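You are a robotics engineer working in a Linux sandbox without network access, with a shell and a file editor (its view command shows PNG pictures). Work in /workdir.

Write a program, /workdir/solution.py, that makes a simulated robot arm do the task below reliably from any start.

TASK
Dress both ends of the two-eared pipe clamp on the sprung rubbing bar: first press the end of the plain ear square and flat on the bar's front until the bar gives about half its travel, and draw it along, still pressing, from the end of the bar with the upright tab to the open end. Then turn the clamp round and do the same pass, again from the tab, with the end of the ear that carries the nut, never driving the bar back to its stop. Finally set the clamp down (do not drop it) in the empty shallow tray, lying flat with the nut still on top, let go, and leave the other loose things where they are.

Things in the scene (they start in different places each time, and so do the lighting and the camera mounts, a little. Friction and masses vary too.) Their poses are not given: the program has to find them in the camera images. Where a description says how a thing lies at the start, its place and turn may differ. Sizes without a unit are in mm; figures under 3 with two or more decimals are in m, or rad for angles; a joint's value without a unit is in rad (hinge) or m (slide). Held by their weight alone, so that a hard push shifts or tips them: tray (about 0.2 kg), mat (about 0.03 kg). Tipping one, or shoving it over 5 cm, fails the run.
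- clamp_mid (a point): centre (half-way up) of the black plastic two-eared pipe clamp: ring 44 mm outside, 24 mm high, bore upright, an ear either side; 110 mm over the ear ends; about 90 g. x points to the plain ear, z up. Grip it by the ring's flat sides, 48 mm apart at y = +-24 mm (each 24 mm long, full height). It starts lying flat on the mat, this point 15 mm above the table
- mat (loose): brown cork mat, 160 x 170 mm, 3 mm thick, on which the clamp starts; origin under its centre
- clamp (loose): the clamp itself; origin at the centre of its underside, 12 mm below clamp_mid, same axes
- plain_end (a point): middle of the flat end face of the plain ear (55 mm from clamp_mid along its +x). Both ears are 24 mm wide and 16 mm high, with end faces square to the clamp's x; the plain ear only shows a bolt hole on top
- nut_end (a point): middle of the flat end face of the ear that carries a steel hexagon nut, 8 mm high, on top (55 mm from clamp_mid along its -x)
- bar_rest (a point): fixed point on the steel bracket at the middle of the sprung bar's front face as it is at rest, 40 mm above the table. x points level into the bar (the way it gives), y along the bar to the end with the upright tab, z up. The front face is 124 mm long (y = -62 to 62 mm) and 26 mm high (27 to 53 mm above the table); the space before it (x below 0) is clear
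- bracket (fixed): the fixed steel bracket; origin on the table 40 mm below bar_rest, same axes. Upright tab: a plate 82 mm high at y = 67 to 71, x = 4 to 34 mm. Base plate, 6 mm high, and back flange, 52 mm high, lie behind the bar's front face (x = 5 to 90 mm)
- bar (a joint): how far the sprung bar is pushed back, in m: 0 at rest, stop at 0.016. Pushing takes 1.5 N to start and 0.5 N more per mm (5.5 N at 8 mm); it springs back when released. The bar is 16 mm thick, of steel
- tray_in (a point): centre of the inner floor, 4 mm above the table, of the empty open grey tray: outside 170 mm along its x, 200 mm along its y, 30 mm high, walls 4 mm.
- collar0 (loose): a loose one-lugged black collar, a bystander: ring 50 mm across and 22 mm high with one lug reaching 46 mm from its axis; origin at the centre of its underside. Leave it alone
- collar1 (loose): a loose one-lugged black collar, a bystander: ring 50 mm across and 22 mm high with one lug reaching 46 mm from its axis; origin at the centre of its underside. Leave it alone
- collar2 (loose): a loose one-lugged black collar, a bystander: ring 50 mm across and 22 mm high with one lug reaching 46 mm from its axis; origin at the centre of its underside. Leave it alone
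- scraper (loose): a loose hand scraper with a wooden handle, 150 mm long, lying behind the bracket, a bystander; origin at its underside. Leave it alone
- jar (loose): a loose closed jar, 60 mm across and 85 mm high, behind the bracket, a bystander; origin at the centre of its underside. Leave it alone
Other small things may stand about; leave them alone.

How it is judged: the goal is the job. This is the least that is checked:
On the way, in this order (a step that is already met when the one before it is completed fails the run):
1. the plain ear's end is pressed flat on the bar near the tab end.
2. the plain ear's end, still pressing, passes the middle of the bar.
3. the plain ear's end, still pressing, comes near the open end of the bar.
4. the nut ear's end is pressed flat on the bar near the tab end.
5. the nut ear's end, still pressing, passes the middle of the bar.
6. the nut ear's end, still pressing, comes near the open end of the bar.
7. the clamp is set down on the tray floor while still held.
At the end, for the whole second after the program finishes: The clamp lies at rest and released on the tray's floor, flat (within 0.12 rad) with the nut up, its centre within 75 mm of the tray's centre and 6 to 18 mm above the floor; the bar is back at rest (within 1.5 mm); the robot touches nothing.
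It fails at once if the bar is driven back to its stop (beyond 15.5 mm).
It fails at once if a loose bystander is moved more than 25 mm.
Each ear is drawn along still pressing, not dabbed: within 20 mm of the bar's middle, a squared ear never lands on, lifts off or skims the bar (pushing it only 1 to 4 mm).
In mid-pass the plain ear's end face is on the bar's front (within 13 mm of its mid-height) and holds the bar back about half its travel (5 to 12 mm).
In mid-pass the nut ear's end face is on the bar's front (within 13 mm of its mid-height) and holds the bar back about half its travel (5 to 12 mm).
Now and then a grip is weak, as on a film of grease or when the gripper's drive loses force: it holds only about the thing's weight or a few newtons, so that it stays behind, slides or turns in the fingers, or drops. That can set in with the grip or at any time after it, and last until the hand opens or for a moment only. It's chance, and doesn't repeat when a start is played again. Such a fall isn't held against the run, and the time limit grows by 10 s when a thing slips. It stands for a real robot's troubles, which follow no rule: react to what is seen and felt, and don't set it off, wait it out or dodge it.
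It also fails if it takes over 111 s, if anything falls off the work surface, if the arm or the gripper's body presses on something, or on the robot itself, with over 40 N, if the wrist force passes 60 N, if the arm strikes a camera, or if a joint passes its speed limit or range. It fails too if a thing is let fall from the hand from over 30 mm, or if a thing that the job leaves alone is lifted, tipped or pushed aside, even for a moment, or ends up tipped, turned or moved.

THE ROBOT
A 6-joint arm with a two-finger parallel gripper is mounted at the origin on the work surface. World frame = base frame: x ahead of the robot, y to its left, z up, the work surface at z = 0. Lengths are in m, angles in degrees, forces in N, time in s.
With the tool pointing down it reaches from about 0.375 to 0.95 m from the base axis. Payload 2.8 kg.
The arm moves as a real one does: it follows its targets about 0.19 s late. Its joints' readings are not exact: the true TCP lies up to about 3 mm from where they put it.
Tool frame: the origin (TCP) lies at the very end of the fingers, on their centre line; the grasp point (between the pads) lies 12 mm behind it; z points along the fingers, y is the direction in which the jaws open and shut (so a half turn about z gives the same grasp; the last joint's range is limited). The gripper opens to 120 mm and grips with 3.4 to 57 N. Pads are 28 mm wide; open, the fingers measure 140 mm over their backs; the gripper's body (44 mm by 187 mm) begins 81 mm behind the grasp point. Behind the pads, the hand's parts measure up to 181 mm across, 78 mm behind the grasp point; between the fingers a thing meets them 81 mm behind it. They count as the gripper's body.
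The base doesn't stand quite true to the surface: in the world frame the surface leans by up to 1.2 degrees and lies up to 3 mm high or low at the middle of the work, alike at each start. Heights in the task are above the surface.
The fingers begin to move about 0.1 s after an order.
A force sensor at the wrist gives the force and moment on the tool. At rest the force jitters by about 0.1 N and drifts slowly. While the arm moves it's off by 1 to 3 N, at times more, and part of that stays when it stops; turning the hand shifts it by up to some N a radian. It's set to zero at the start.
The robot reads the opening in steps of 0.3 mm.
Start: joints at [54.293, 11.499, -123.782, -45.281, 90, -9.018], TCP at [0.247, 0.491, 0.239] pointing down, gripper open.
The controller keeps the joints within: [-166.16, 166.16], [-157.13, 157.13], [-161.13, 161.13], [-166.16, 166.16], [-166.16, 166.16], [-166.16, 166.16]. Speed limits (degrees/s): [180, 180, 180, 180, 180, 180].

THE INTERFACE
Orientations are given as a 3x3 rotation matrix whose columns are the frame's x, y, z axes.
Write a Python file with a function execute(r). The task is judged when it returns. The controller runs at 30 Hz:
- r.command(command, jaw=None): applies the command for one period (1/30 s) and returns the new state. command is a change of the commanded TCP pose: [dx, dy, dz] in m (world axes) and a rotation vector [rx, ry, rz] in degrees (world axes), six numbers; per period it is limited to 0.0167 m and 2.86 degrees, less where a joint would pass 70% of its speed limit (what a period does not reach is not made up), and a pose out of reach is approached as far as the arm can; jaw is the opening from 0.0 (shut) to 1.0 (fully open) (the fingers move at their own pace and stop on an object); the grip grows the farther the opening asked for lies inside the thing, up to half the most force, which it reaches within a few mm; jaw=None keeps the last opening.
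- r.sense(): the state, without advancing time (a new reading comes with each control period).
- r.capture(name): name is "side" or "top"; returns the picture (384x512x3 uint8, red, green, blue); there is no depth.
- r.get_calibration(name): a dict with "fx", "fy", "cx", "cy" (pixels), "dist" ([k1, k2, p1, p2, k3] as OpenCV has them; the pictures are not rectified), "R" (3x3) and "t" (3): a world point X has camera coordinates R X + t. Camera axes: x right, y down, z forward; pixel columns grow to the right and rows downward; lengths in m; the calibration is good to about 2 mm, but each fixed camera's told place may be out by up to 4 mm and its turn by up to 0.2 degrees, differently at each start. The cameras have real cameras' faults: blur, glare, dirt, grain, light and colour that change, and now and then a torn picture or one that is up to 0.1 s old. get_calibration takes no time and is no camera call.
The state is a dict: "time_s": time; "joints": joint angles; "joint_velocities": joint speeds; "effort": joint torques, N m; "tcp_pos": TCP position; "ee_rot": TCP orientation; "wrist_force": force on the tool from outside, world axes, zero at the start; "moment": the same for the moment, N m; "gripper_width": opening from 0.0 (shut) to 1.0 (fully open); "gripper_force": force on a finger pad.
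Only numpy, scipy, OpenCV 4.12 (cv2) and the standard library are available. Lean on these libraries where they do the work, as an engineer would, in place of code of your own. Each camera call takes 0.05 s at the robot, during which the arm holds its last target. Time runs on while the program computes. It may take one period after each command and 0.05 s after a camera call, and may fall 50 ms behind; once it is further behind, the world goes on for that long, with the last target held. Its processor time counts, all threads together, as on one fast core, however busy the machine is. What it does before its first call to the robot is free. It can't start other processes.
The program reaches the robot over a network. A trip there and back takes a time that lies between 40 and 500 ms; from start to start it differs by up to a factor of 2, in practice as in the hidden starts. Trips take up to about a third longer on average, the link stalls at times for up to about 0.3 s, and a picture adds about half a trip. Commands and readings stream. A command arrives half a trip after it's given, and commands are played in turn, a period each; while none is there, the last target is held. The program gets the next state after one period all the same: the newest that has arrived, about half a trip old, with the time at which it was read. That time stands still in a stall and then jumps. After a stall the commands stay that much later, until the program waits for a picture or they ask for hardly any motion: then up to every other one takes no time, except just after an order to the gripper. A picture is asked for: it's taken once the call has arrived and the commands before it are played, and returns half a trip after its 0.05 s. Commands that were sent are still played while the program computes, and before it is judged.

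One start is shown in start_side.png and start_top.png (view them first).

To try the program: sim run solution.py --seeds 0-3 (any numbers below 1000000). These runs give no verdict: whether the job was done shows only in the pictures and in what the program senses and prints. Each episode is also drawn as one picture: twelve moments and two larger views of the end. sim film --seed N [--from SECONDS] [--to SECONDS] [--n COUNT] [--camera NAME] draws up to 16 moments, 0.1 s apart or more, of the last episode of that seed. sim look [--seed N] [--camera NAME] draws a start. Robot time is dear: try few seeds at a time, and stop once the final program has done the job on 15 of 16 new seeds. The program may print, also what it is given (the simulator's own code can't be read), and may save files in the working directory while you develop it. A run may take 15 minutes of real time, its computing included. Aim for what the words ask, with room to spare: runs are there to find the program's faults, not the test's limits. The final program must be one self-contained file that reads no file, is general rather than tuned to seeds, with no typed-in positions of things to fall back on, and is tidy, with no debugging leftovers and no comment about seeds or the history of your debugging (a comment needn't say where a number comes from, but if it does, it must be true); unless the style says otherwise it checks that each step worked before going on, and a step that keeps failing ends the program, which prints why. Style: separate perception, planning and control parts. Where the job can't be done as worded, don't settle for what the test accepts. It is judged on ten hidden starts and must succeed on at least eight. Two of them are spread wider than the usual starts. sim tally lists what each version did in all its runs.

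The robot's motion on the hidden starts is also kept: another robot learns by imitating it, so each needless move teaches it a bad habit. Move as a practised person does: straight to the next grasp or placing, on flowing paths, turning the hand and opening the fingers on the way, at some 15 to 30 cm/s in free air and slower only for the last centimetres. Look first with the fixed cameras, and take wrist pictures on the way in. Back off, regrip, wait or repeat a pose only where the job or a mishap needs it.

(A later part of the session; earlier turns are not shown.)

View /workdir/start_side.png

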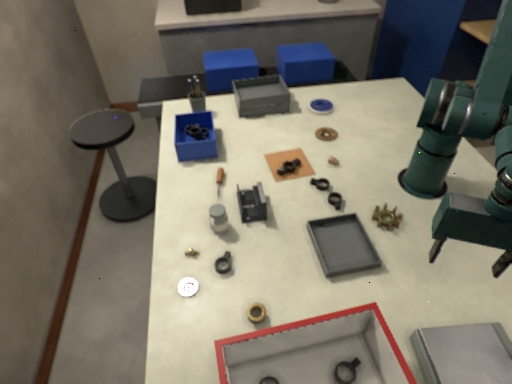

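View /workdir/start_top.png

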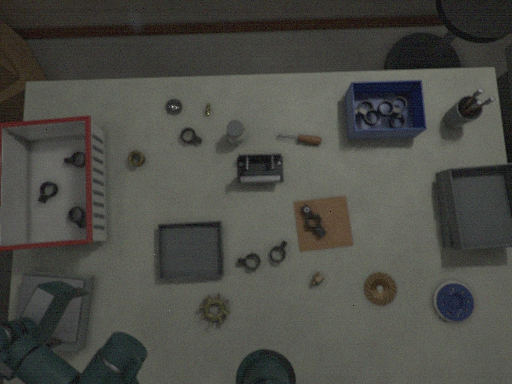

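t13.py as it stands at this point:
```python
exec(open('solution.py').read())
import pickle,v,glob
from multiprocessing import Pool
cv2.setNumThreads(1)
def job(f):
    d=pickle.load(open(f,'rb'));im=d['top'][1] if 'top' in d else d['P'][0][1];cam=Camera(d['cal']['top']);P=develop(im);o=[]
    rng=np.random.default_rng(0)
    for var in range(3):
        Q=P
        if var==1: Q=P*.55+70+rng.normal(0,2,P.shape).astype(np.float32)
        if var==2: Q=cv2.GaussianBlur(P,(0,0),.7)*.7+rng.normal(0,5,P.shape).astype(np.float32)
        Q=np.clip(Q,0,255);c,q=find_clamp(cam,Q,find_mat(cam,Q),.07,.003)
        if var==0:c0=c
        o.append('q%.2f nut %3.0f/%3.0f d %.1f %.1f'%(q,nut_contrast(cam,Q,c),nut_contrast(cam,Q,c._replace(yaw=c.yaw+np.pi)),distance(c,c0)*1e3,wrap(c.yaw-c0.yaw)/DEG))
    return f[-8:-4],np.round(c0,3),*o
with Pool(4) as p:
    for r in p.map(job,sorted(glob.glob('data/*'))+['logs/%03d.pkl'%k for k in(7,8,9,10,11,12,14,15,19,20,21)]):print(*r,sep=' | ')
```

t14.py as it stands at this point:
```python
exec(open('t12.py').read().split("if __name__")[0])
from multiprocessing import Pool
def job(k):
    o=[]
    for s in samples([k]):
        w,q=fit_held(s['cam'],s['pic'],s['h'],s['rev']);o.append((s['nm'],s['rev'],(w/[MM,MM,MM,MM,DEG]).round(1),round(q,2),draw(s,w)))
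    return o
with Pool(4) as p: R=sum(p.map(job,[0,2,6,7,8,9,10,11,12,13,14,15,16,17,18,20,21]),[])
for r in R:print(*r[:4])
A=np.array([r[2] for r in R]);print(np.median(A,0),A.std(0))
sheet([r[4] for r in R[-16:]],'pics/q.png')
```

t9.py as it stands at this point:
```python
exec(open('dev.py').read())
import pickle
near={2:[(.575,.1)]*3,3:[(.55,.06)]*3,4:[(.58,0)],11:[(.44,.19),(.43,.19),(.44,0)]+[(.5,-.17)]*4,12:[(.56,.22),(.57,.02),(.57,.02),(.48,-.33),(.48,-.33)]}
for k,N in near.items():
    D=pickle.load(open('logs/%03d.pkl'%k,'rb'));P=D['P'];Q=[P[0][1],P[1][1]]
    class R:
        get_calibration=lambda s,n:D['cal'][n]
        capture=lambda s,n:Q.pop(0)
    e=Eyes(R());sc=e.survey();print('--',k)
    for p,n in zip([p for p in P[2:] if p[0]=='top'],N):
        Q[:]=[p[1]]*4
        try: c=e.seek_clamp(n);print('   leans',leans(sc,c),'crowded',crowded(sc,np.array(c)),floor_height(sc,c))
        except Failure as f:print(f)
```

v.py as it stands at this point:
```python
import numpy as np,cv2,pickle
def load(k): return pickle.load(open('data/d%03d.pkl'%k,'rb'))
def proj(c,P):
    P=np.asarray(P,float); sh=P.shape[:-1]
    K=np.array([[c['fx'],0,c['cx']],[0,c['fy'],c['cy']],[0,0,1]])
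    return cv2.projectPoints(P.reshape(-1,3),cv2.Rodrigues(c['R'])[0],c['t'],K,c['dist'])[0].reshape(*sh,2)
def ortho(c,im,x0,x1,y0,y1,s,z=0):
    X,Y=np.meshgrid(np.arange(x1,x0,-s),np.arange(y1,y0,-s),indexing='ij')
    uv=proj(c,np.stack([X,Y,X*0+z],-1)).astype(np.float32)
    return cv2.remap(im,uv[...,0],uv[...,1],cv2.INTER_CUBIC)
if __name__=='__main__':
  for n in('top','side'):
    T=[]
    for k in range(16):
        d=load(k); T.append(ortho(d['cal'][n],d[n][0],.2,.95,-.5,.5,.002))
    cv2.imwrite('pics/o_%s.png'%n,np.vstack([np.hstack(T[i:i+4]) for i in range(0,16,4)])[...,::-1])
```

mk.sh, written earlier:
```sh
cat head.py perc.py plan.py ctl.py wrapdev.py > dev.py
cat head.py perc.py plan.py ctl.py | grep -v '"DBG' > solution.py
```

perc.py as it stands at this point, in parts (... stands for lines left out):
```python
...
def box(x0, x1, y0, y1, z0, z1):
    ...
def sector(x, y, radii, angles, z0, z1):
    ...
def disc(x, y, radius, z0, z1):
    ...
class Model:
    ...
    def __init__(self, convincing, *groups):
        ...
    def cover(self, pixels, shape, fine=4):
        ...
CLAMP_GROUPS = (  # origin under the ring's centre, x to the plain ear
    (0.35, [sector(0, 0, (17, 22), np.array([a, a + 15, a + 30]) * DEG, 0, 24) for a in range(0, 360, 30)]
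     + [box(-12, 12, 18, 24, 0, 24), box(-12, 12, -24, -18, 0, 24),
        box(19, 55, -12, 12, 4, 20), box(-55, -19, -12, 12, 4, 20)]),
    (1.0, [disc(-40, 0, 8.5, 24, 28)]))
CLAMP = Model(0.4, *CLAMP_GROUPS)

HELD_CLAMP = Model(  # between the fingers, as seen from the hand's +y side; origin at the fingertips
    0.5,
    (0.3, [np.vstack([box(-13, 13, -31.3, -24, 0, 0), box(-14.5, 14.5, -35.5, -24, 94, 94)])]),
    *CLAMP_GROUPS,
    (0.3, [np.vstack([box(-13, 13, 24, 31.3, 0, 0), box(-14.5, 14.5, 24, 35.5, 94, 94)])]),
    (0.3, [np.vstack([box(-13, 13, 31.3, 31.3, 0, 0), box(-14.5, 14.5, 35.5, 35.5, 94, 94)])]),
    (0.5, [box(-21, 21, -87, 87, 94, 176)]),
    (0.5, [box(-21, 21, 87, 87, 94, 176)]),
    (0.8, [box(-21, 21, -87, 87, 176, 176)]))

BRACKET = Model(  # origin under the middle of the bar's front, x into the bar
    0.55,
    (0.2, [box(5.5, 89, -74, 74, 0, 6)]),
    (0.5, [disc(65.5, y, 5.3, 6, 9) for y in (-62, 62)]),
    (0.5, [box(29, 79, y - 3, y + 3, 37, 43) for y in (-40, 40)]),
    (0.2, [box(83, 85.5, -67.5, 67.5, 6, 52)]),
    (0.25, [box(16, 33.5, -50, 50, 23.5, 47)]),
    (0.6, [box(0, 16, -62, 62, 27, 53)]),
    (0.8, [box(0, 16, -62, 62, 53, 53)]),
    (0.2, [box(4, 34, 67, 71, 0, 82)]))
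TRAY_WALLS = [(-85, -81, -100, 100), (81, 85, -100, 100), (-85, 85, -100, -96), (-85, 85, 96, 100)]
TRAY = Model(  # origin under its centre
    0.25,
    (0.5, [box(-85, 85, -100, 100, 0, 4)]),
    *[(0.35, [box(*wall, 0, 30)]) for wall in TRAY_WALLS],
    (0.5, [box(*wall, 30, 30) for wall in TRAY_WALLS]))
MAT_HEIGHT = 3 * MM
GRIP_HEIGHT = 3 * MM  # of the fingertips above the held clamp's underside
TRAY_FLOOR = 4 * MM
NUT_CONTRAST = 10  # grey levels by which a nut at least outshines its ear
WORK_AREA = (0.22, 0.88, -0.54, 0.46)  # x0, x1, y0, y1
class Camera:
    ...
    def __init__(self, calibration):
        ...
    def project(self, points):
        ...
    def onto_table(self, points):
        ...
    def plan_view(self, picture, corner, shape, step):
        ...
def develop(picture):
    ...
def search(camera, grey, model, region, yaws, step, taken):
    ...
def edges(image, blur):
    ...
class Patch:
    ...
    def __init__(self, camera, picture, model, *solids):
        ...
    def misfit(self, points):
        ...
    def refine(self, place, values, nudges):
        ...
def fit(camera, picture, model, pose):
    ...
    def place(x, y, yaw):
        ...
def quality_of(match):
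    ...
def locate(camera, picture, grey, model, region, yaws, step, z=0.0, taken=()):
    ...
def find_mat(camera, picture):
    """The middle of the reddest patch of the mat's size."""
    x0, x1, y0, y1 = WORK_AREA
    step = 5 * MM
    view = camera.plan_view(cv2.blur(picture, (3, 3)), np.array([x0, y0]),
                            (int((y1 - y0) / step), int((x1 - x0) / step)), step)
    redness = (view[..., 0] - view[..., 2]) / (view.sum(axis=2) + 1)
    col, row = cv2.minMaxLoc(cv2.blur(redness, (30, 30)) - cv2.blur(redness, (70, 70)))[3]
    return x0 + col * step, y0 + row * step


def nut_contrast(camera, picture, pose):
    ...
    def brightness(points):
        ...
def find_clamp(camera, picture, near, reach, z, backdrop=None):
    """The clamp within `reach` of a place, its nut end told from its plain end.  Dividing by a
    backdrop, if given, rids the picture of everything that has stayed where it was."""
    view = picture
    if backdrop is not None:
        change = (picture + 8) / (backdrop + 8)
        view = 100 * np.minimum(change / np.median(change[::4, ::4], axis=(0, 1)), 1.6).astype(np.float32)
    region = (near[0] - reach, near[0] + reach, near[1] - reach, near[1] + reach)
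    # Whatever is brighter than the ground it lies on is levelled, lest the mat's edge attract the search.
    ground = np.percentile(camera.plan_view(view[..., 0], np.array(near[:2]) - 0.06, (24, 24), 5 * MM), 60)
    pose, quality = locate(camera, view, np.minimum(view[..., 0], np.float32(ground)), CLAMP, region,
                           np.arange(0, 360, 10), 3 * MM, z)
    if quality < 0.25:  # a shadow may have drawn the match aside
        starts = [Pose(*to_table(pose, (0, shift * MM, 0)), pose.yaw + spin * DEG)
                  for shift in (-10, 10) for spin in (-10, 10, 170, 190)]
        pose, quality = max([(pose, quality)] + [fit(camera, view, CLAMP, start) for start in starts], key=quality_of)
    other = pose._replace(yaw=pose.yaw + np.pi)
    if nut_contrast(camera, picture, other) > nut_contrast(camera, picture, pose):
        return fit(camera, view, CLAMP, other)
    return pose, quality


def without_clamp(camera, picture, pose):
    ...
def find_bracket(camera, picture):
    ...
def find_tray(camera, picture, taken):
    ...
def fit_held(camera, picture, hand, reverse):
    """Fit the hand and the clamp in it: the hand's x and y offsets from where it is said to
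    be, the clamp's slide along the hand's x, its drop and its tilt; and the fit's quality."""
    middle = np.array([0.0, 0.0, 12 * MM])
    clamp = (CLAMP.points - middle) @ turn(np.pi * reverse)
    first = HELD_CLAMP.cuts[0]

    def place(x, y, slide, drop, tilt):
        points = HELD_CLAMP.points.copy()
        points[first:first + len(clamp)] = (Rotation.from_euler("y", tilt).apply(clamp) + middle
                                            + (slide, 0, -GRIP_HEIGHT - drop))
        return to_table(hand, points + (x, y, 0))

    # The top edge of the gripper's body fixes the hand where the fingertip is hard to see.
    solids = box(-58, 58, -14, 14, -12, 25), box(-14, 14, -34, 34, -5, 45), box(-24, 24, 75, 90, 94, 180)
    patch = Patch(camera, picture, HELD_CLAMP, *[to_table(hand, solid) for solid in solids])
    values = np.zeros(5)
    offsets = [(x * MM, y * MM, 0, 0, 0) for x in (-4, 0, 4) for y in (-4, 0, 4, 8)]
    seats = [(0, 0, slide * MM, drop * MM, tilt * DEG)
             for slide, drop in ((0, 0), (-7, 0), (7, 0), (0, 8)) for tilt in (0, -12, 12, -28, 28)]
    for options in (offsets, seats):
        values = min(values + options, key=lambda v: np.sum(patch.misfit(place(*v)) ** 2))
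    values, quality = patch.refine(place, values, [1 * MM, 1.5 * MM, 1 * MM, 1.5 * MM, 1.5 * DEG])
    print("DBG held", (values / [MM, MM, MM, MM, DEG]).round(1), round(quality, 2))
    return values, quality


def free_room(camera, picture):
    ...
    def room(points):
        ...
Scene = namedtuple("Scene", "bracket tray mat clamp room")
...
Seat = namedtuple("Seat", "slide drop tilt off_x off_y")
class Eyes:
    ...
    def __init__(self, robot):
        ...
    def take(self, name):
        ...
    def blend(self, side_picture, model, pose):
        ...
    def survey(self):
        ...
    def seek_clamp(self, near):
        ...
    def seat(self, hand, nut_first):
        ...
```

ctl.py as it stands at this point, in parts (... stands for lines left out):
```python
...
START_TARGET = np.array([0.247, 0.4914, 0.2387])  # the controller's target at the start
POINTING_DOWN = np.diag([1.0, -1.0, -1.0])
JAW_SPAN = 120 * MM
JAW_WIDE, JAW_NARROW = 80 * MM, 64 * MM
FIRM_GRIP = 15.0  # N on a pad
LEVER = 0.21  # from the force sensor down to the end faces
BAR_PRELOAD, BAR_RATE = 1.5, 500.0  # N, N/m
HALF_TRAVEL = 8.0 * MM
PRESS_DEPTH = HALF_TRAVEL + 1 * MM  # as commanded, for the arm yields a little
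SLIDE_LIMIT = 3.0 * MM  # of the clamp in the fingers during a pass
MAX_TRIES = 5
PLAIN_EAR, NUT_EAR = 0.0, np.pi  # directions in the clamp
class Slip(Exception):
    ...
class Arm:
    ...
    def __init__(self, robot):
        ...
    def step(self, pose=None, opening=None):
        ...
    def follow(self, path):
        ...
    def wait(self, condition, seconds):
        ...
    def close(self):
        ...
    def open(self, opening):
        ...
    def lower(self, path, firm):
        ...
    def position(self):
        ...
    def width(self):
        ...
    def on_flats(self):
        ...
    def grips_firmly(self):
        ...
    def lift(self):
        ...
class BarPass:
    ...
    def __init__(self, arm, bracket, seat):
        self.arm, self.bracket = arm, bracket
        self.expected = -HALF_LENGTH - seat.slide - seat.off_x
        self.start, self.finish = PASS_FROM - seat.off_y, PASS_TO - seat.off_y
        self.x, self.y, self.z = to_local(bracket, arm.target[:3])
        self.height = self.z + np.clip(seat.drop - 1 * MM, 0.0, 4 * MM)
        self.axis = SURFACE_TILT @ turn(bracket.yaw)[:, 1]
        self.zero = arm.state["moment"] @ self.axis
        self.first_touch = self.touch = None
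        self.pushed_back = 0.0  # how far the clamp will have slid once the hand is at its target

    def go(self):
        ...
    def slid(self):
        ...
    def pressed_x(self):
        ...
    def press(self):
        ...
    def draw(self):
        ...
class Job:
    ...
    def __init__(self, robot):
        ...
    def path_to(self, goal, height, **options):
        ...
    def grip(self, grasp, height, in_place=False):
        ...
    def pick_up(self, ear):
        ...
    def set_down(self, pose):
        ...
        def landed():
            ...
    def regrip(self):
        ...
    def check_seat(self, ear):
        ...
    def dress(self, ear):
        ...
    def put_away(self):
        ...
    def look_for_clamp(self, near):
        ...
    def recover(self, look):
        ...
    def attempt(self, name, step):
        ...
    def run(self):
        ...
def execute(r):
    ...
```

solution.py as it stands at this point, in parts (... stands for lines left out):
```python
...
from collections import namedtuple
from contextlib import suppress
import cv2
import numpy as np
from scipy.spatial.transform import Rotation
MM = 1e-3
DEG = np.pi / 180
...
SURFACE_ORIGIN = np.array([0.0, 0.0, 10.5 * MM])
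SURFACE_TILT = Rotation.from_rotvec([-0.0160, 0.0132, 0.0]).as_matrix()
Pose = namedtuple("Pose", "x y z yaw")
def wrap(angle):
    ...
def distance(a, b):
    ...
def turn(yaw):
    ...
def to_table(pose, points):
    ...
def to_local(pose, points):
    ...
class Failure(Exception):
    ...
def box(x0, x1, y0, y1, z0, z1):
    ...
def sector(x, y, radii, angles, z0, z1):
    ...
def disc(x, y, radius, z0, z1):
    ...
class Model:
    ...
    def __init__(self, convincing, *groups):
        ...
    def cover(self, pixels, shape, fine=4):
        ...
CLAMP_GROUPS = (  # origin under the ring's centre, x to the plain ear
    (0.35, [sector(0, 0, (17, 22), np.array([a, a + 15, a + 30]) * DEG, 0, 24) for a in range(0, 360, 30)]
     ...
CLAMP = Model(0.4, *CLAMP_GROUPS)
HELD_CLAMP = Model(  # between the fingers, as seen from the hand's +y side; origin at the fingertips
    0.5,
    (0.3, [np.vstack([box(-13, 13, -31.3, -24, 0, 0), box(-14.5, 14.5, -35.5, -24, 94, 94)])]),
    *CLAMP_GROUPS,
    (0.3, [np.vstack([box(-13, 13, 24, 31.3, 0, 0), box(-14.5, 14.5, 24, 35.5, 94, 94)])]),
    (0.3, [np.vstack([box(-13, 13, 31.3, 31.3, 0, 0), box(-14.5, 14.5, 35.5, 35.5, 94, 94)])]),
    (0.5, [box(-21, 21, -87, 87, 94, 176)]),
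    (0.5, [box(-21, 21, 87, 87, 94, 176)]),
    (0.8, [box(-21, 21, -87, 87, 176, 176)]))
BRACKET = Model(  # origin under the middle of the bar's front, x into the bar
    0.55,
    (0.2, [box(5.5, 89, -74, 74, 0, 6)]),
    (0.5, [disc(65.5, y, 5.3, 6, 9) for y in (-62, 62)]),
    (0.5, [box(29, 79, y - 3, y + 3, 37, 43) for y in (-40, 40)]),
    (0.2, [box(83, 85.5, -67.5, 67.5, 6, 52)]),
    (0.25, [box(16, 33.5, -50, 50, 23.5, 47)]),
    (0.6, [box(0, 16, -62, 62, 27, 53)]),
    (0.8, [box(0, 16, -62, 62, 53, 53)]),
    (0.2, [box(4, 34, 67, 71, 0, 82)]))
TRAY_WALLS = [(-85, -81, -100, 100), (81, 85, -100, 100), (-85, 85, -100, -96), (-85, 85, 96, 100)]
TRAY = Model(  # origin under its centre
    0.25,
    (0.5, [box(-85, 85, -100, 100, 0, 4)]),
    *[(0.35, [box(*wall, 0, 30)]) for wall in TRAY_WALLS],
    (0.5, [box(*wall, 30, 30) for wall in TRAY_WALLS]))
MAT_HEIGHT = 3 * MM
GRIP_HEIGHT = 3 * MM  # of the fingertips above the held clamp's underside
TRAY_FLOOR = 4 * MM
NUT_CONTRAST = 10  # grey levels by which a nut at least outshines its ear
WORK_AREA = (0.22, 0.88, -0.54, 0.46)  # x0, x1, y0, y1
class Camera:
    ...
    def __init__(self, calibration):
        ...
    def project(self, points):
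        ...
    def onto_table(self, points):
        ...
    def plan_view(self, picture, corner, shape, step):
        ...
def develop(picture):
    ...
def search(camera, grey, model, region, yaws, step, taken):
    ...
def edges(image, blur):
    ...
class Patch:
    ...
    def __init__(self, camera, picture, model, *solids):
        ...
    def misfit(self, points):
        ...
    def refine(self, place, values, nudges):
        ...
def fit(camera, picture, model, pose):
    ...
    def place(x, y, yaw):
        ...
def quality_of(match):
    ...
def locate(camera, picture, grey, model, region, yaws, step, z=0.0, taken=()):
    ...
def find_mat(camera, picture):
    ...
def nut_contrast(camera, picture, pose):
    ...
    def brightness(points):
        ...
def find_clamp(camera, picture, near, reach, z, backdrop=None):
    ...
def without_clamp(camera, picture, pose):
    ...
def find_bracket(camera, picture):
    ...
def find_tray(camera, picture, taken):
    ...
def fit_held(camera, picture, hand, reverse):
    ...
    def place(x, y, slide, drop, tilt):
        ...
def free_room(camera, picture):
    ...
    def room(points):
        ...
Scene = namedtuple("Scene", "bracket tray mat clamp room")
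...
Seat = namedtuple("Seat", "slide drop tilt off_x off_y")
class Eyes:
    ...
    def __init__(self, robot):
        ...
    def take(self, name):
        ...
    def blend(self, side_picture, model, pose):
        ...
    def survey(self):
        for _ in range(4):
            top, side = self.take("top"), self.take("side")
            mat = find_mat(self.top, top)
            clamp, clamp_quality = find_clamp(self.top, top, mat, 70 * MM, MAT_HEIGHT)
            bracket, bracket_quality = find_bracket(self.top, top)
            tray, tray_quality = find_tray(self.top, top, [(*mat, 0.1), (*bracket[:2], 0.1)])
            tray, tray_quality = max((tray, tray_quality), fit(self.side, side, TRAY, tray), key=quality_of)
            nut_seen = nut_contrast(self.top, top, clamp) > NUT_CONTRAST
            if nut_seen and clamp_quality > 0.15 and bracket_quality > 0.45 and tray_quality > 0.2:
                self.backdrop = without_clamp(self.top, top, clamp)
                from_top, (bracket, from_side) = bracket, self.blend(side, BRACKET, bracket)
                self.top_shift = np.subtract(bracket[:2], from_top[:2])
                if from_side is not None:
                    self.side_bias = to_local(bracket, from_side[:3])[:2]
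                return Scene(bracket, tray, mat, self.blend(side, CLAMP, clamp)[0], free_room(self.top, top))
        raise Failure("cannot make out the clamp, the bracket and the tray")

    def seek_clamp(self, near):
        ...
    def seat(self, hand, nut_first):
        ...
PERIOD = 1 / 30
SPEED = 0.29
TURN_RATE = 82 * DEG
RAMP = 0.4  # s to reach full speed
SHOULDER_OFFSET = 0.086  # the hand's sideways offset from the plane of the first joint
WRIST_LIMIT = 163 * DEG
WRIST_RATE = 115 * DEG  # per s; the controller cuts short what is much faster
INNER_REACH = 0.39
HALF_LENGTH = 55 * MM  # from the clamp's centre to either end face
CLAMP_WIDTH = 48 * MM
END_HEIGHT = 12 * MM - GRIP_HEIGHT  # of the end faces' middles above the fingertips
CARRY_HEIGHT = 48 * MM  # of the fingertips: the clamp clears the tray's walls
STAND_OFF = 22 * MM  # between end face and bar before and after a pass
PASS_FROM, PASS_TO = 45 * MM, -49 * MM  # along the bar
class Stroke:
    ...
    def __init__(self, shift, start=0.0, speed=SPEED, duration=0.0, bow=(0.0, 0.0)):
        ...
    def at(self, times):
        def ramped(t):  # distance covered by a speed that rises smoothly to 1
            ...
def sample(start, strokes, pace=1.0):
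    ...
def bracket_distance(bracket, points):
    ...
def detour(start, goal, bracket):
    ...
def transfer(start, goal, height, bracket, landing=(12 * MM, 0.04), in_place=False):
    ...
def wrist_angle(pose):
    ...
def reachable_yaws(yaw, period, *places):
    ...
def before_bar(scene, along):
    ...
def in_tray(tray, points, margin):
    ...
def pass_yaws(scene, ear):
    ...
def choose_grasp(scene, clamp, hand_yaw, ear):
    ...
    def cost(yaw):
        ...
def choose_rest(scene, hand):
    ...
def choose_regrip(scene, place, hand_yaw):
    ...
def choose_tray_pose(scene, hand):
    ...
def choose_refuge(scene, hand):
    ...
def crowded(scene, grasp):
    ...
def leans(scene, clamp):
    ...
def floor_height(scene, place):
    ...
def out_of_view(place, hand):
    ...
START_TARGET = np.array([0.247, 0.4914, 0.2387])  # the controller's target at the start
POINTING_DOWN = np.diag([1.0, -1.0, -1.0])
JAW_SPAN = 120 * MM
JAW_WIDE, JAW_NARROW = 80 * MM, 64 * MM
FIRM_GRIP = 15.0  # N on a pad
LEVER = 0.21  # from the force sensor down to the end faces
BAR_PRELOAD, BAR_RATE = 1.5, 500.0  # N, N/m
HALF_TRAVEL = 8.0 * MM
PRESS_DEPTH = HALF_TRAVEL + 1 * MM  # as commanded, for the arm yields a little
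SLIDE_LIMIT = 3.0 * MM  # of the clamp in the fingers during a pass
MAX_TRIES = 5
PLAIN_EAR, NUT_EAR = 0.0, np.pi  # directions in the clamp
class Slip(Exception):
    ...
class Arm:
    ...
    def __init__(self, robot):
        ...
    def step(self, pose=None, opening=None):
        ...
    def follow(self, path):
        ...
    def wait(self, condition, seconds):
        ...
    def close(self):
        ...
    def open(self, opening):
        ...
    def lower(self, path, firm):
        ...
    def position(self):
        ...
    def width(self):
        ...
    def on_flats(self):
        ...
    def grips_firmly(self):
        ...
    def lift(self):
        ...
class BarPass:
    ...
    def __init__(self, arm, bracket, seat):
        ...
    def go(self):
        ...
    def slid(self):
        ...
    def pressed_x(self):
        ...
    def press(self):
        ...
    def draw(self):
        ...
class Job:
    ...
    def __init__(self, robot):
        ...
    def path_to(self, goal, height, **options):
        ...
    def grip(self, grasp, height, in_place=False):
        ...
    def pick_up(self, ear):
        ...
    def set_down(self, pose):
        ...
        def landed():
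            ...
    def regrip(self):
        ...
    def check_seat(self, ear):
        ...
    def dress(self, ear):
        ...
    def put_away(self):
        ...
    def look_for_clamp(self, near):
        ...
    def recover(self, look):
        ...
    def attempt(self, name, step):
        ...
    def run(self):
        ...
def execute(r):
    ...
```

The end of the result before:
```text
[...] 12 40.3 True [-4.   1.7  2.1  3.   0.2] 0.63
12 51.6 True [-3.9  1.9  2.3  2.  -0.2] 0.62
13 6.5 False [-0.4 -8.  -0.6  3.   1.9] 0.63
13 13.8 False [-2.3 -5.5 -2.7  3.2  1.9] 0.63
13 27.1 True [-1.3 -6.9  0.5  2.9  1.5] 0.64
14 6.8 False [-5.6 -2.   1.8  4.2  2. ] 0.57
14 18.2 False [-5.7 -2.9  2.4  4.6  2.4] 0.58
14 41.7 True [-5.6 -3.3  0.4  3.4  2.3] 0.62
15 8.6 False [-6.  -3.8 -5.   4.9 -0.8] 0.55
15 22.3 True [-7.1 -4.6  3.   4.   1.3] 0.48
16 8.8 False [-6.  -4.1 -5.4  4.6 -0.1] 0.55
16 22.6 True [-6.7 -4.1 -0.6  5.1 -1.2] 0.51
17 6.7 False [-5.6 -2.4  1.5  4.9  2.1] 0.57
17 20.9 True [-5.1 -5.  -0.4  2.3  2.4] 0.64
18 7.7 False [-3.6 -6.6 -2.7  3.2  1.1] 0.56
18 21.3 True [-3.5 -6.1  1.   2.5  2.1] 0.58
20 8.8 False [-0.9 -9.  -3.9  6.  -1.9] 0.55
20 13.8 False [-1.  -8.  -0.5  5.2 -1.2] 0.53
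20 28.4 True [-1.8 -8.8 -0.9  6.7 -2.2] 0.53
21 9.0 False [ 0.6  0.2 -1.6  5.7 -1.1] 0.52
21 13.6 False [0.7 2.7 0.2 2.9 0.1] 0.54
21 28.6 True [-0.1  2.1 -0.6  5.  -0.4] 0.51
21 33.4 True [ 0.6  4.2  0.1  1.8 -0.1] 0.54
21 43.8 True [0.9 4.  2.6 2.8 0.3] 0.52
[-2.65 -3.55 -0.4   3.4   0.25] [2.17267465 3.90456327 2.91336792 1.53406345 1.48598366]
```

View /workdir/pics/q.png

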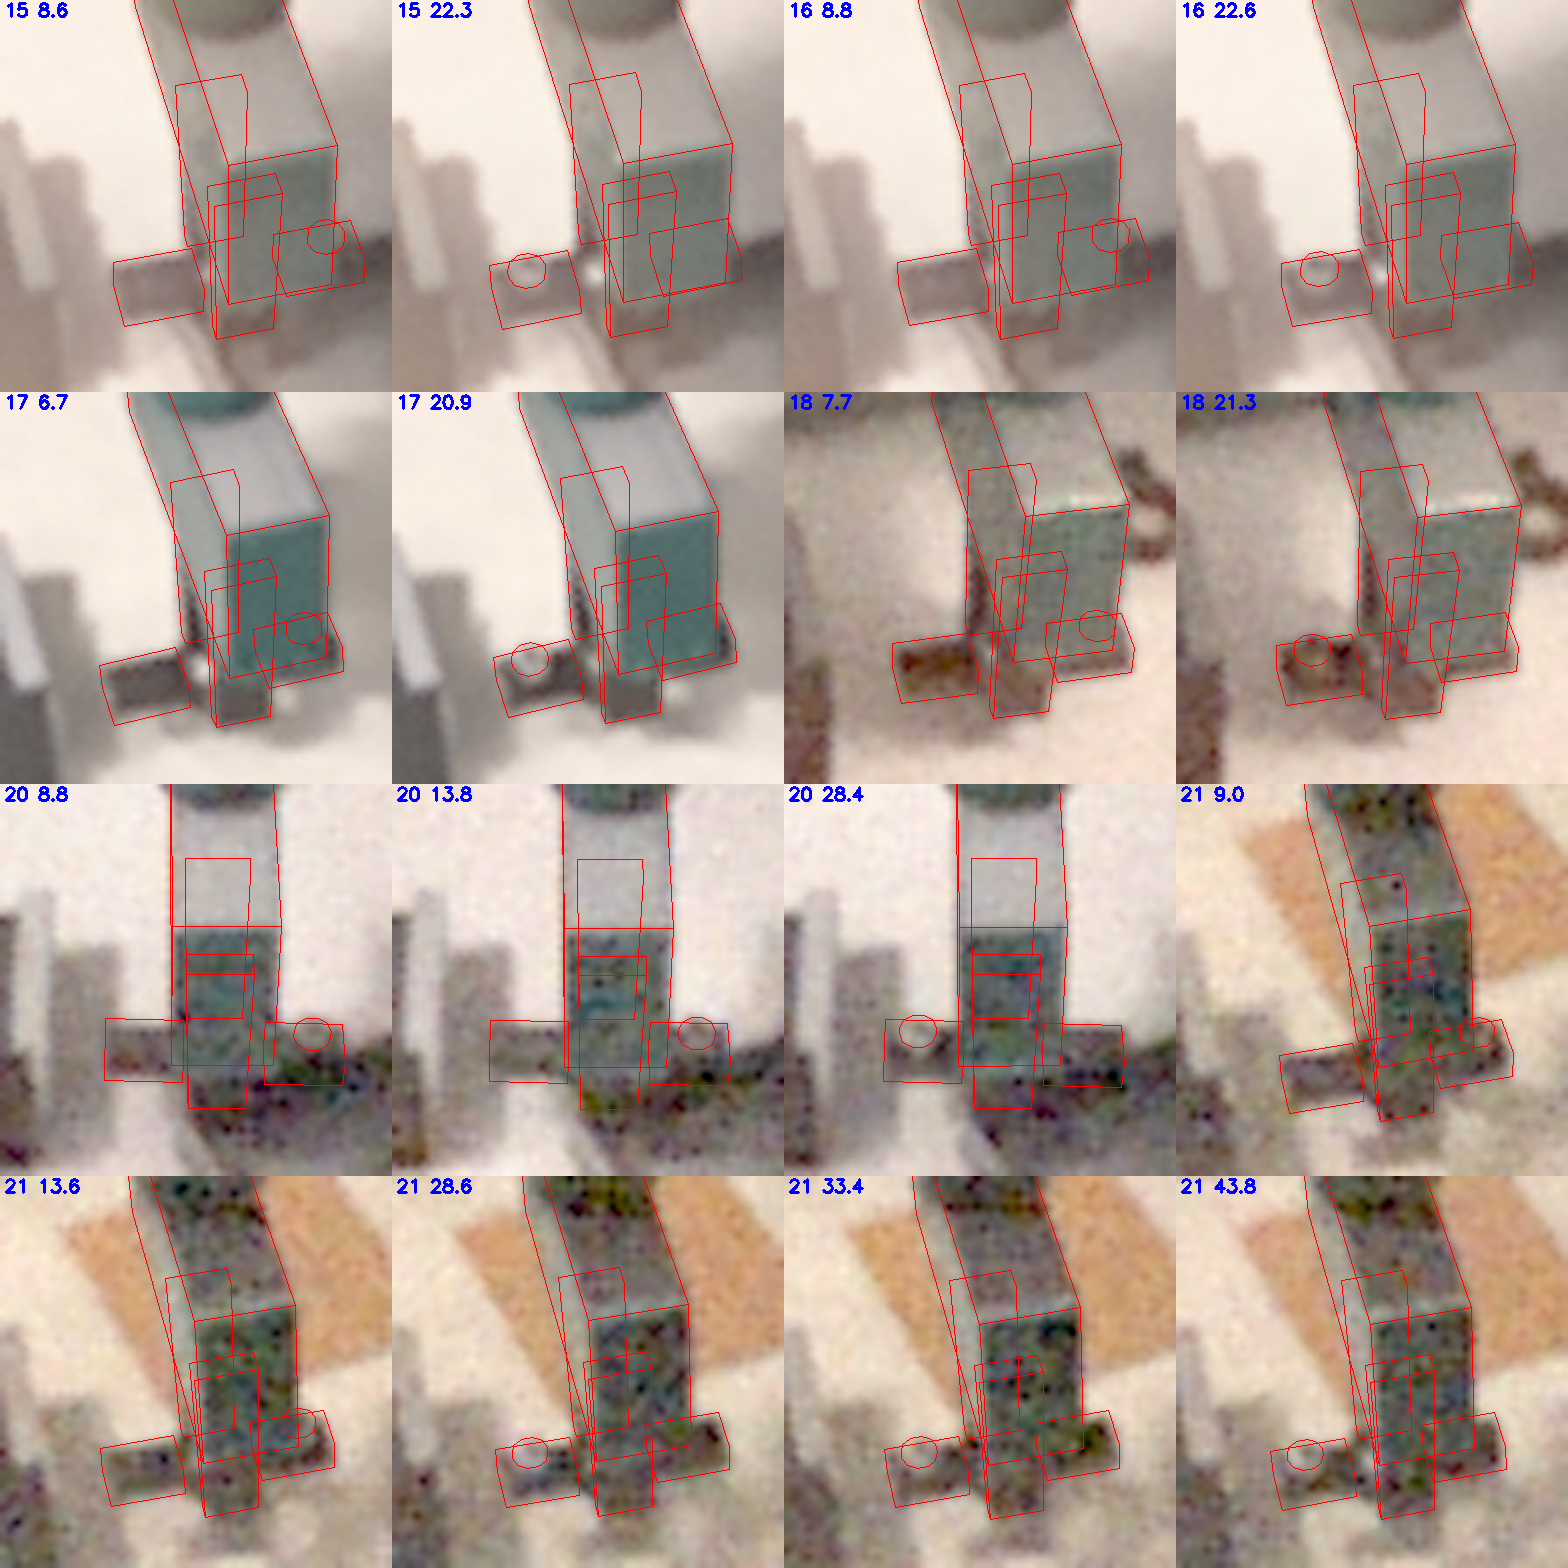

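```bash
cd /workdir; python3 - <<'E'
def sub(s,a,b):
    assert a in s,a
    return s.replace(a,b)
s=open('perc.py').read()
a=s.index('HELD_CLAMP = Model');b=s.index('BRACKET = Model')
s=s[:a]+'''HELD_CLAMP = Model(  # between the fingers, as seen from the hand's +y side; origin at the fingertips
    0.5,
    (0.3, [np.vstack([box(-13, 13, -34, -24, 0, 0), box(-14.5, 14.5, -35.5, -24, 93, 93)])]),
    *CLAMP_GROUPS,
    (0.3, [np.vstack([box(-13, 13, 24, 34, 0, 0), box(-14.5, 14.5, 24, 35.5, 93, 93)])]),
    (0.3, [np.vstack([box(-13, 13, 34, 34, 0, 0), box(-14.5, 14.5, 35.5, 35.5, 93, 93)])]),
    (0.5, [box(-21, 21, -88, 88, 92, 173)]),
    (0.5, [box(-21, 21, 88, 88, 92, 173)]),
    (0.8, [box(-21, 21, -88, 88, 173, 173)]))

'''+s[b:]
s=sub(s,"box(-24, 24, 75, 90, 94, 180)","box(-24, 24, 75, 91, 92, 177)")
s=sub(s,"for y in (-4, 0, 4, 8)]","for y in (-7, -3, 1, 5, 9)]")
s=sub(s,"    col, row = cv2.minMaxLoc(cv2.blur(redness, (30, 30)) - cv2.blur(redness, (70, 70)))[3]",
"    redness = np.clip(redness - np.median(redness), 0, 0.25)\n    col, row = cv2.minMaxLoc(cv2.blur(redness, (30, 30)) - cv2.blur(redness, (70, 70)))[3]")
a=s.index('    # Whatever is brighter');b=s.index('    if quality < 0.25')
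s=s[:a]+'''    # In this mix of colours, capped at the ground's level, the clamp stands out and the mat's edge does not.
    grey = view[..., 0] - 0.5 * view[..., 2]
    ground = np.percentile(camera.plan_view(grey, np.array(near[:2]) - 0.06, (24, 24), 5 * MM), 60)
    pose, quality = locate(camera, view, np.minimum(grey, np.float32(ground)), CLAMP, region,
                           np.arange(0, 360, 10), 3 * MM, z)
'''+s[b:]
open('perc.py','w').write(s)
s=open('ctl.py').read()
s=sub(s,"np.clip(seat.drop - 1 * MM, 0.0, 4 * MM)","np.clip(seat.drop, 0.0, 4 * MM)")
open('ctl.py','w').write(s)
E
sh mk.sh; OMP_NUM_THREADS=1 python3 t13.py; OMP_NUM_THREADS=1 python3 t14.py; python3 t9.py | grep -v "DBG q" | cut -c1-70
```

```text
d000 | [ 0.458 -0.342  0.003 -0.497] | q0.60 nut  67/  2 d 0.0 0.0 | q0.56 nut  37/  1 d 0.5 -0.6 | q0.43 nut  38/  2 d 0.8 -0.6
d001 | [ 0.45  -0.403  0.003  1.98 ] | q0.69 nut  55/  5 d 0.0 0.0 | q0.64 nut  31/  3 d 0.3 -0.2 | q0.47 nut  30/  3 d 0.8 -0.2
d002 | [ 0.551 -0.247  0.003 -2.435] | q0.45 nut  30/ -1 d 0.0 0.0 | q0.39 nut  16/ -0 d 0.2 0.2 | q0.26 nut  18/ -1 d 0.7 -0.5
d003 | [ 0.508 -0.172  0.003  1.939] | q0.30 nut  32/  3 d 0.0 0.0 | q0.26 nut  18/  3 d 0.2 -0.6 | q0.19 nut  17/  0 d 2.9 -4.0
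d004 | [ 0.395 -0.272  0.003  0.46 ] | q0.53 nut  54/  0 d 0.0 0.0 | q0.48 nut  30/ -0 d 0.4 -0.4 | q0.37 nut  30/ -1 d 0.8 -0.7
d005 | [ 0.316  0.313  0.003 -0.931] | q0.65 nut  71/ -0 d 0.0 0.0 | q0.59 nut  40/  1 d 0.1 0.2 | q0.42 nut  38/  3 d 0.4 -0.5
d006 | [0.47  0.302 0.003 1.509] | q0.39 nut  36/ -1 d 0.0 0.0 | q0.34 nut  19/ -0 d 0.0 0.5 | q0.28 nut  18/ -3 d 0.2 0.9
d007 | [0.414 0.25  0.003 2.342] | q0.40 nut  38/  1 d 0.0 0.0 | q0.01 nut   1/  0 d 680.0 126.8 | q0.25 nut  23/ -2 d 0.6 -1.6
d008 | [ 0.425 -0.439  0.003 -0.028] | q0.58 nut  50/ -0 d 0.0 0.0 | q0.53 nut  27/ -2 d 0.2 -0.3 | q0.39 nut  27/ -1 d 1.0 0.4
d009 | [ 0.431  0.338  0.003 -0.848] | q0.41 nut 113/  9 d 0.0 0.0 | q0.41 nut  62/  5 d 0.1 0.0 | q0.40 nut  61/  6 d 0.2 -0.3
d010 | [ 0.384 -0.34   0.003 -2.226] | q0.72 nut  51/ -1 d 0.0 0.0 | q0.64 nut  28/ -0 d 0.2 0.2 | q0.46 nut  31/  2 d 0.3 0.2
d011 | [0.438 0.301 0.003 1.686] | q0.32 nut  54/  3 d 0.0 0.0 | q0.31 nut  29/  2 d 0.2 -0.3 | q0.26 nut  30/ -1 d 0.2 -1.2
d012 | [ 0.546 -0.189  0.003 -2.27 ] | q0.37 nut  77/ -2 d 0.0 0.0 | q0.37 nut  42/ -1 d 0.5 -0.5 | q0.32 nut  42/ -2 d 1.5 -1.7
d013 | [ 5.120e-01 -1.680e-01  3.000e-03 -3.131e+00] | q0.43 nut  40/ -2 d 0.0 0.0 | q0.37 nut  23/ -1 d 0.1 0.1 | q0.23 nut  21/ -3 d 0.7 1.9
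d014 | [ 0.583  0.34   0.003 -1.144] | q0.44 nut  36/  0 d 0.0 0.0 | q0.35 nut  19/  0 d 0.4 0.5 | q0.23 nut  18/  2 d 1.8 -1.3
d015 | [ 0.407  0.197  0.003 -0.57 ] | q0.49 nut  62/  3 d 0.0 0.0 | q0.44 nut  34/  1 d 0.1 -0.1 | q0.37 nut  34/  2 d 0.5 0.6
/007 | [0.476 0.357 0.003 2.8  ] | q0.57 nut  38/  2 d 0.0 0.0 | q0.49 nut  21/  1 d 0.0 -0.8 | q0.29 nut  21/  1 d 0.2 -0.8
/008 | [0.575 0.344 0.003 2.794] | q0.47 nut  52/  1 d 0.0 0.0 | q0.47 nut  28/  1 d 0.3 -0.1 | q0.39 nut  31/  4 d 0.9 0.7
/009 | [0.61  0.262 0.003 1.977] | q0.69 nut  41/  3 d 0.0 0.0 | q0.61 nut  24/  2 d 0.5 -0.1 | q0.43 nut  25/  1 d 0.5 -0.4
/010 | [ 0.47  -0.229  0.003  2.797] | q0.29 nut  60/  2 d 0.0 0.0 | q0.28 nut  33/  2 d 0.2 -0.5 | q0.25 nut  32/  4 d 1.4 -2.3
/011 | [ 0.436  0.187  0.003 -1.088] | q0.41 nut  51/  3 d 0.0 0.0 | q0.37 nut  28/  1 d 0.4 0.7 | q0.27 nut  25/ -0 d 1.3 1.5
/012 | [0.556 0.33  0.003 1.621] | q0.42 nut  61/  2 d 0.0 0.0 | q0.41 nut  33/  2 d 0.5 0.5 | q0.37 nut  34/  1 d 2.8 3.1
/014 | [ 0.46   0.259  0.003 -0.495] | q0.34 nut  58/  2 d 0.0 0.0 | q0.32 nut  31/  1 d 0.4 -0.2 | q0.26 nut  33/  3 d 1.6 -2.0
/015 | [ 0.546 -0.276  0.003  0.983] | q0.58 nut  46/  3 d 0.0 0.0 | q0.53 nut  24/  1 d 0.3 0.1 | q0.42 nut  26/  0 d 0.7 0.3
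/019 | [ 0.491 -0.264  0.003 -0.562] | q0.25 nut  37/  2 d 0.0 0.0 | q0.21 nut  19/  0 d 0.2 -0.6 | q0.17 nut  20/ -2 d 6.2 8.2
/020 | [ 0.43  -0.275  0.003 -2.834] | q0.50 nut  61/  0 d 0.0 0.0 | q0.47 nut  35/  0 d 0.4 -0.3 | q0.38 nut  31/ -2 d 0.8 -0.3
/021 | [ 0.582 -0.208  0.003 -2.743] | q0.45 nut  47/  3 d 0.0 0.0 | q0.40 nut  25/  1 d 0.1 0.1 | q0.29 nut  27/  3 d 0.8 -0.6
0 8.7 False [-1.6 -2.5  0.9  4.8 -0.1] 0.72
0 25.1 True [-1.8 -4.4 -3.1  9.   0. ] 0.72
2 14.5 False [-4.8 -5.  -9.5 12.9 -4.6] 0.73
2 23.1 False [-5.2 -3.2 -0.6  8.4 -0.8] 0.75
2 31.9 False [-5.1 -3.2  0.3  8.  -0.1] 0.76
2 40.6 False [-5.4 -3.7 -0.5  8.6 -0.3] 0.75
6 15.1 False [-3.8 -3.4 -9.5  5.9 -0.5] 0.76
6 28.9 True [-4.7 -4.9 -0.7  6.5  0.5] 0.77
7 7.8 False [-0.3 -6.   1.6  4.9  3.1] 0.71
7 21.7 True [ 0.  -8.   3.   8.  -0.5] 0.71
8 7.5 False [ -4.9 -10.4  -2.9   7.2   1.2] 0.58
8 21.1 True [-5.2 -9.7  1.3  6.3  0.9] 0.57
9 7.7 False [-1.7 -4.4 -5.  11.9  2.1] 0.77
9 21.4 True [-1.3  1.  -1.3  5.3 -1.5] 0.78
10 15.7 False [ -2.7 -12.6   2.7   8.3   0.3] 0.74
10 29.6 True [ -3.  -11.4   3.8   7.3  -0.1] 0.76
11 13.2 False [ -1.9 -10.6  -0.9   7.4   2. ] 0.63
11 26.1 False [ -3.2 -10.5   0.1   8.    2.4] 0.63
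11 36.6 False [ -3.  -11.    0.3   6.9   2.1] 0.66
11 50.0 True [ -2.7 -10.3   1.9   7.3   1.6] 0.66
12 14.9 False [-3.8 -2.2 -4.2  6.2  0.3] 0.63
12 28.7 True [-3.3 -3.6 -0.6  5.5 -1.7] 0.65
12 40.3 True [-4.  -1.4  2.   5.9 -0. ] 0.63
12 51.6 True [-3.9 -1.3  2.2  5.1  0.4] 0.61
13 6.5 False [ -2.  -12.2  -0.7   7.1   2.1] 0.62
13 13.8 False [-3.9 -9.5 -2.4  8.4  1. ] 0.62
13 27.1 True [ -2.8 -11.    0.2   7.    2. ] 0.64
14 6.8 False [-6.2 -4.5  1.9  6.5  3. ] 0.56
14 18.2 False [-6.7 -7.5  2.2 10.   2. ] 0.58
14 41.7 True [-6.3 -6.5  0.3  6.9  2. ] 0.61
15 8.6 False [-6.8 -7.3 -4.   8.7  0.2] 0.55
15 22.3 True [-7.9 -7.7  3.3  7.5  1.4] 0.48
16 8.8 False [-6.8 -7.4 -4.7  8.3  0.7] 0.54
16 22.6 True [-7.4 -7.7 -0.   8.5  0.8] 0.5
17 6.7 False [-6.3 -5.4  1.3  7.9  2.9] 0.56
17 20.9 True [-5.9 -8.2 -0.7  6.   2. ] 0.63
18 7.7 False [ -4.6 -10.4  -2.7   6.9   2.1] 0.56
18 21.3 True [ -4.5 -10.    0.8   6.6   1.8] 0.58
20 8.8 False [-0.6 -2.5 -5.  -0.7 -2.4] 0.45
20 13.8 False [ -1.1 -11.1  -0.9   8.8  -1.3] 0.53
20 28.4 True [ -2.1 -13.1  -0.6  11.5  -2.3] 0.54
21 9.0 False [ 0.2 -3.3 -1.6  9.2 -0.8] 0.53
21 13.6 False [ 0.3 -0.1  0.1  5.6  0.4] 0.55
21 28.6 True [-0.7 -2.8 -1.2 10.1 -0. ] 0.51
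21 33.4 True [ 0.1  0.6 -0.2  5.5 -0.1] 0.55
21 43.8 True [ 0.4 -0.2  2.3  7.3  0.3] 0.53
[-3.55 -6.25 -0.35  7.3   0.4 ] [2.28308587 3.89676384 2.88206107 2.13464535 1.55578225]
-- 2
DBG seek [0.565 0.103 0.    0.177] 0.59 40.615135 -8.880569
   leans False crowded False 0.0
DBG seek [0.574 0.105 0.    0.172] 0.62 38.78457 -7.617943
   leans False crowded False 0.0
DBG seek [0.574 0.105 0.    0.176] 0.63 37.647263 -7.810158
   leans False crowded False 0.0
-- 3
DBG seek [0.548 0.059 0.    0.035] 0.53 53.476852 -6.220169
   leans False crowded False 0.0
DBG seek [0.548 0.06  0.    0.042] 0.53 57.301712 -8.045822
   leans False crowded False 0.0
DBG seek [ 0.546  0.06   0.    -3.101] 0.51 49.55581 2.7284393
   leans False crowded False 0.0
-- 4
DBG seek [ 0.584 -0.013  0.     0.142] 0.56 39.63672 -4.846363
   leans False crowded False 0.0
-- 11
DBG seek [ 0.437  0.188  0.    -1.052] 0.46 45.17195 2.2542229
   leans False crowded False 0.003
DBG seek [0.43  0.185 0.    0.014] 0.46 51.471878 5.5063972
   leans False crowded False 0.003
DBG seek [ 0.427 -0.006  0.    -0.048] 0.45 48.412155 -2.9957047
   leans False crowded False 0.0
DBG seek [ 0.505 -0.219  0.     2.939] 0.27 39.973976 -12.641724
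   leans True crowded False 0.004
DBG seek [ 0.505 -0.219  0.     2.959] 0.26 27.998219 -10.203125
   leans True crowded False 0.004
DBG seek [ 0.505 -0.219  0.     2.96 ] 0.27 42.998093 -15.727295
   leans True crowded False 0.004
DBG seek [ 0.505 -0.22   0.     2.978] 0.24 46.005814 -21.043869
   leans True crowded False 0.004
-- 12
DBG seek [0.561 0.193 0.    1.028] 0.53 68.54465 5.471878
   leans False crowded True 0.0
DBG seek [0.569 0.023 0.    2.987] 0.68 38.38186 0.65197754
   leans False crowded False 0.0
DBG seek [0.57  0.022 0.    2.982] 0.67 44.531982 -0.7052002
   leans False crowded False 0.0
DBG seek [ 0.485 -0.333  0.    -3.058] 0.58 40.995872 2.0896492
   leans False crowded False 0.004
DBG seek [ 0.485 -0.333  0.    -3.059] 0.57 40.127396 1.4373283
   leans False crowded False 0.004
```

```bash
cd /workdir; python3 - <<'E'
def sub(s,a,b):
    assert a in s,a
    return s.replace(a,b)
s=open('perc.py').read()
a=s.index('HELD_CLAMP = Model');b=s.index('BRACKET = Model')
s=s[:a]+'''HELD_CLAMP = Model(  # between the fingers, as seen from the hand's +y side; origin at the TCP
    0.5,
    (0.3, [np.vstack([box(-13, 13, -31, -24, 2, 2), box(-14.5, 14.5, -35.5, -24, 97, 97)])]),
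    *CLAMP_GROUPS,
    (0.3, [np.vstack([box(-13, 13, 24, 31, 2, 2), box(-14.5, 14.5, 24, 35.5, 97, 97)])]),
    (0.3, [np.vstack([box(-13, 13, 31, 31, 2, 2), box(-14.5, 14.5, 35.5, 35.5, 97, 97)])]),
    (0.5, [box(-21, 21, -87, 87, 97, 179.5)]),
    (0.5, [box(-21, 21, 87, 87, 97, 179.5)]),
    (0.8, [box(-21, 21, -87, 87, 179.5, 179.5)]))

'''+s[b:]
s=sub(s,"box(-24, 24, 75, 91, 92, 177)","box(-24, 24, 75, 90, 97, 183)")
s=sub(s,'''        for _ in range(4):
            top, side = self.take("top"), self.take("side")
            mat = find_mat(self.top, top)
''','''        for attempt in range(4):
            top, side = self.take("top"), self.take("side")
            mat = find_mat(self.side, side) if attempt % 2 else find_mat(self.top, top)
''')
open('perc.py','w').write(s)
E
sh mk.sh; OMP_NUM_THREADS=1 python3 t14.py; python3 - <<'E'
exec(open('solution.py').read())
import v
print([round(1e3*distance(find_mat(Camera(d['cal']['top']),develop(d['top'][0])),find_mat(Camera(d['cal']['side']),develop(d['side'][0])))) for d in map(v.load,range(16))])
E
```

```text
0 8.7 False [-1.2  3.6  0.9 -1.2  0.2] 0.72
0 25.1 True [-1.2  3.7 -3.3  0.6 -1. ] 0.71
2 14.5 False [-2.5  0.1 -9.8  6.7 -4. ] 0.72
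2 23.1 False [-2.9  2.4 -0.7  1.3 -0.1] 0.77
2 31.9 False [-2.8  2.5  0.2  0.6  0.5] 0.77
2 40.6 False [-3.1  1.8 -1.   1.6  0.3] 0.76
6 15.1 False [ -1.7   1.5 -10.3   0.5   0.1] 0.76
6 28.9 True [-2.4  0.8 -1.4 -0.3  1. ] 0.78
7 7.8 False [ 0.6 -2.6  1.1  2.7 -0.4] 0.73
7 21.7 True [ 1.6 -2.5  2.7  1.2 -0.7] 0.73
8 7.5 False [-2.8 -2.8 -2.1 -0.9  1.9] 0.57
8 21.1 True [-3.2 -2.2  1.3 -1.6  0.8] 0.55
9 7.7 False [-2.2  6.1 -4.4  1.3  1.6] 0.76
9 21.4 True [-1.5  6.3 -1.1 -0.5 -1.1] 0.77
10 15.7 False [-0.3 -6.6  2.2  0.8  0.6] 0.76
10 29.6 True [-0.5 -5.4  3.2 -0.2  0.2] 0.78
11 13.2 False [ 1.  -3.3 -1.  -0.2  2. ] 0.63
11 26.1 False [-0.2 -3.1 -0.1 -0.   2.5] 0.63
11 36.6 False [-0.  -3.8 -0.4 -0.6  2. ] 0.65
11 50.0 True [ 0.2 -3.1  1.6 -0.5  1.4] 0.66
12 14.9 False [-3.7  3.7 -4.   0.5  1.1] 0.64
12 28.7 True [-3.2  3.  -0.2 -1.1 -1.7] 0.66
12 40.3 True [-3.9  4.7  2.3  0.   0.7] 0.63
12 51.6 True [-3.8  4.4  2.1 -0.7  0.3] 0.62
13 6.5 False [ 1.1 -4.7 -1.1 -0.5  2. ] 0.62
13 13.8 False [-0.8 -2.  -2.9  0.1  1.2] 0.62
13 27.1 True [ 0.2 -3.8 -0.2 -0.5  1.5] 0.64
14 6.8 False [-4.8  1.   2.2  0.5  3.3] 0.57
14 18.2 False [-4.8  0.   2.2  1.2  2.6] 0.59
14 41.7 True [-4.9 -0.7  0.8  0.5  2.2] 0.62
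15 8.6 False [-5.4 -1.4 -5.2  2.3 -0.4] 0.55
15 22.3 True [-6.4 -1.5  2.8  1.  -0.4] 0.48
16 8.8 False [-5.4 -1.5 -5.6  1.7 -0.1] 0.55
16 22.6 True [-6.  -1.  -0.6  1.6 -1.5] 0.51
17 6.7 False [-4.7  1.1  1.8  0.7  3. ] 0.57
17 20.9 True [-4.4 -2.  -0.6 -0.8  1.9] 0.64
18 7.7 False [-2.7 -3.1 -2.5 -0.5  2.1] 0.56
18 21.3 True [-2.5 -2.5  1.2 -1.2  2. ] 0.57
20 8.8 False [-0.8 -6.1 -3.9  3.2 -3. ] 0.55
20 13.8 False [-0.7 -4.4 -0.4  1.4 -1.7] 0.52
20 28.4 True [-1.6 -5.7 -1.1  3.4 -2.4] 0.53
21 9.0 False [ 1.2  3.9 -1.2  1.7 -0.9] 0.51
21 13.6 False [ 1.2  5.7 -0.2 -0.3  0.2] 0.53
21 28.6 True [ 0.4  4.2 -0.8  3.  -0.6] 0.49
21 33.4 True [ 1.2  7.3 -0.1 -1.3 -0.3] 0.53
21 43.8 True [ 1.4  7.1  2.6 -0.4 -0.4] 0.51
[-1.95 -0.85 -0.4   0.5   0.3 ] [2.2229098  3.78047729 2.925709   1.53187926 1.57293538]
[7, 5, 7, 7, 0, 5, 5, 5, 0, 30, 5, 10, 5, 7, 40, 11]
```

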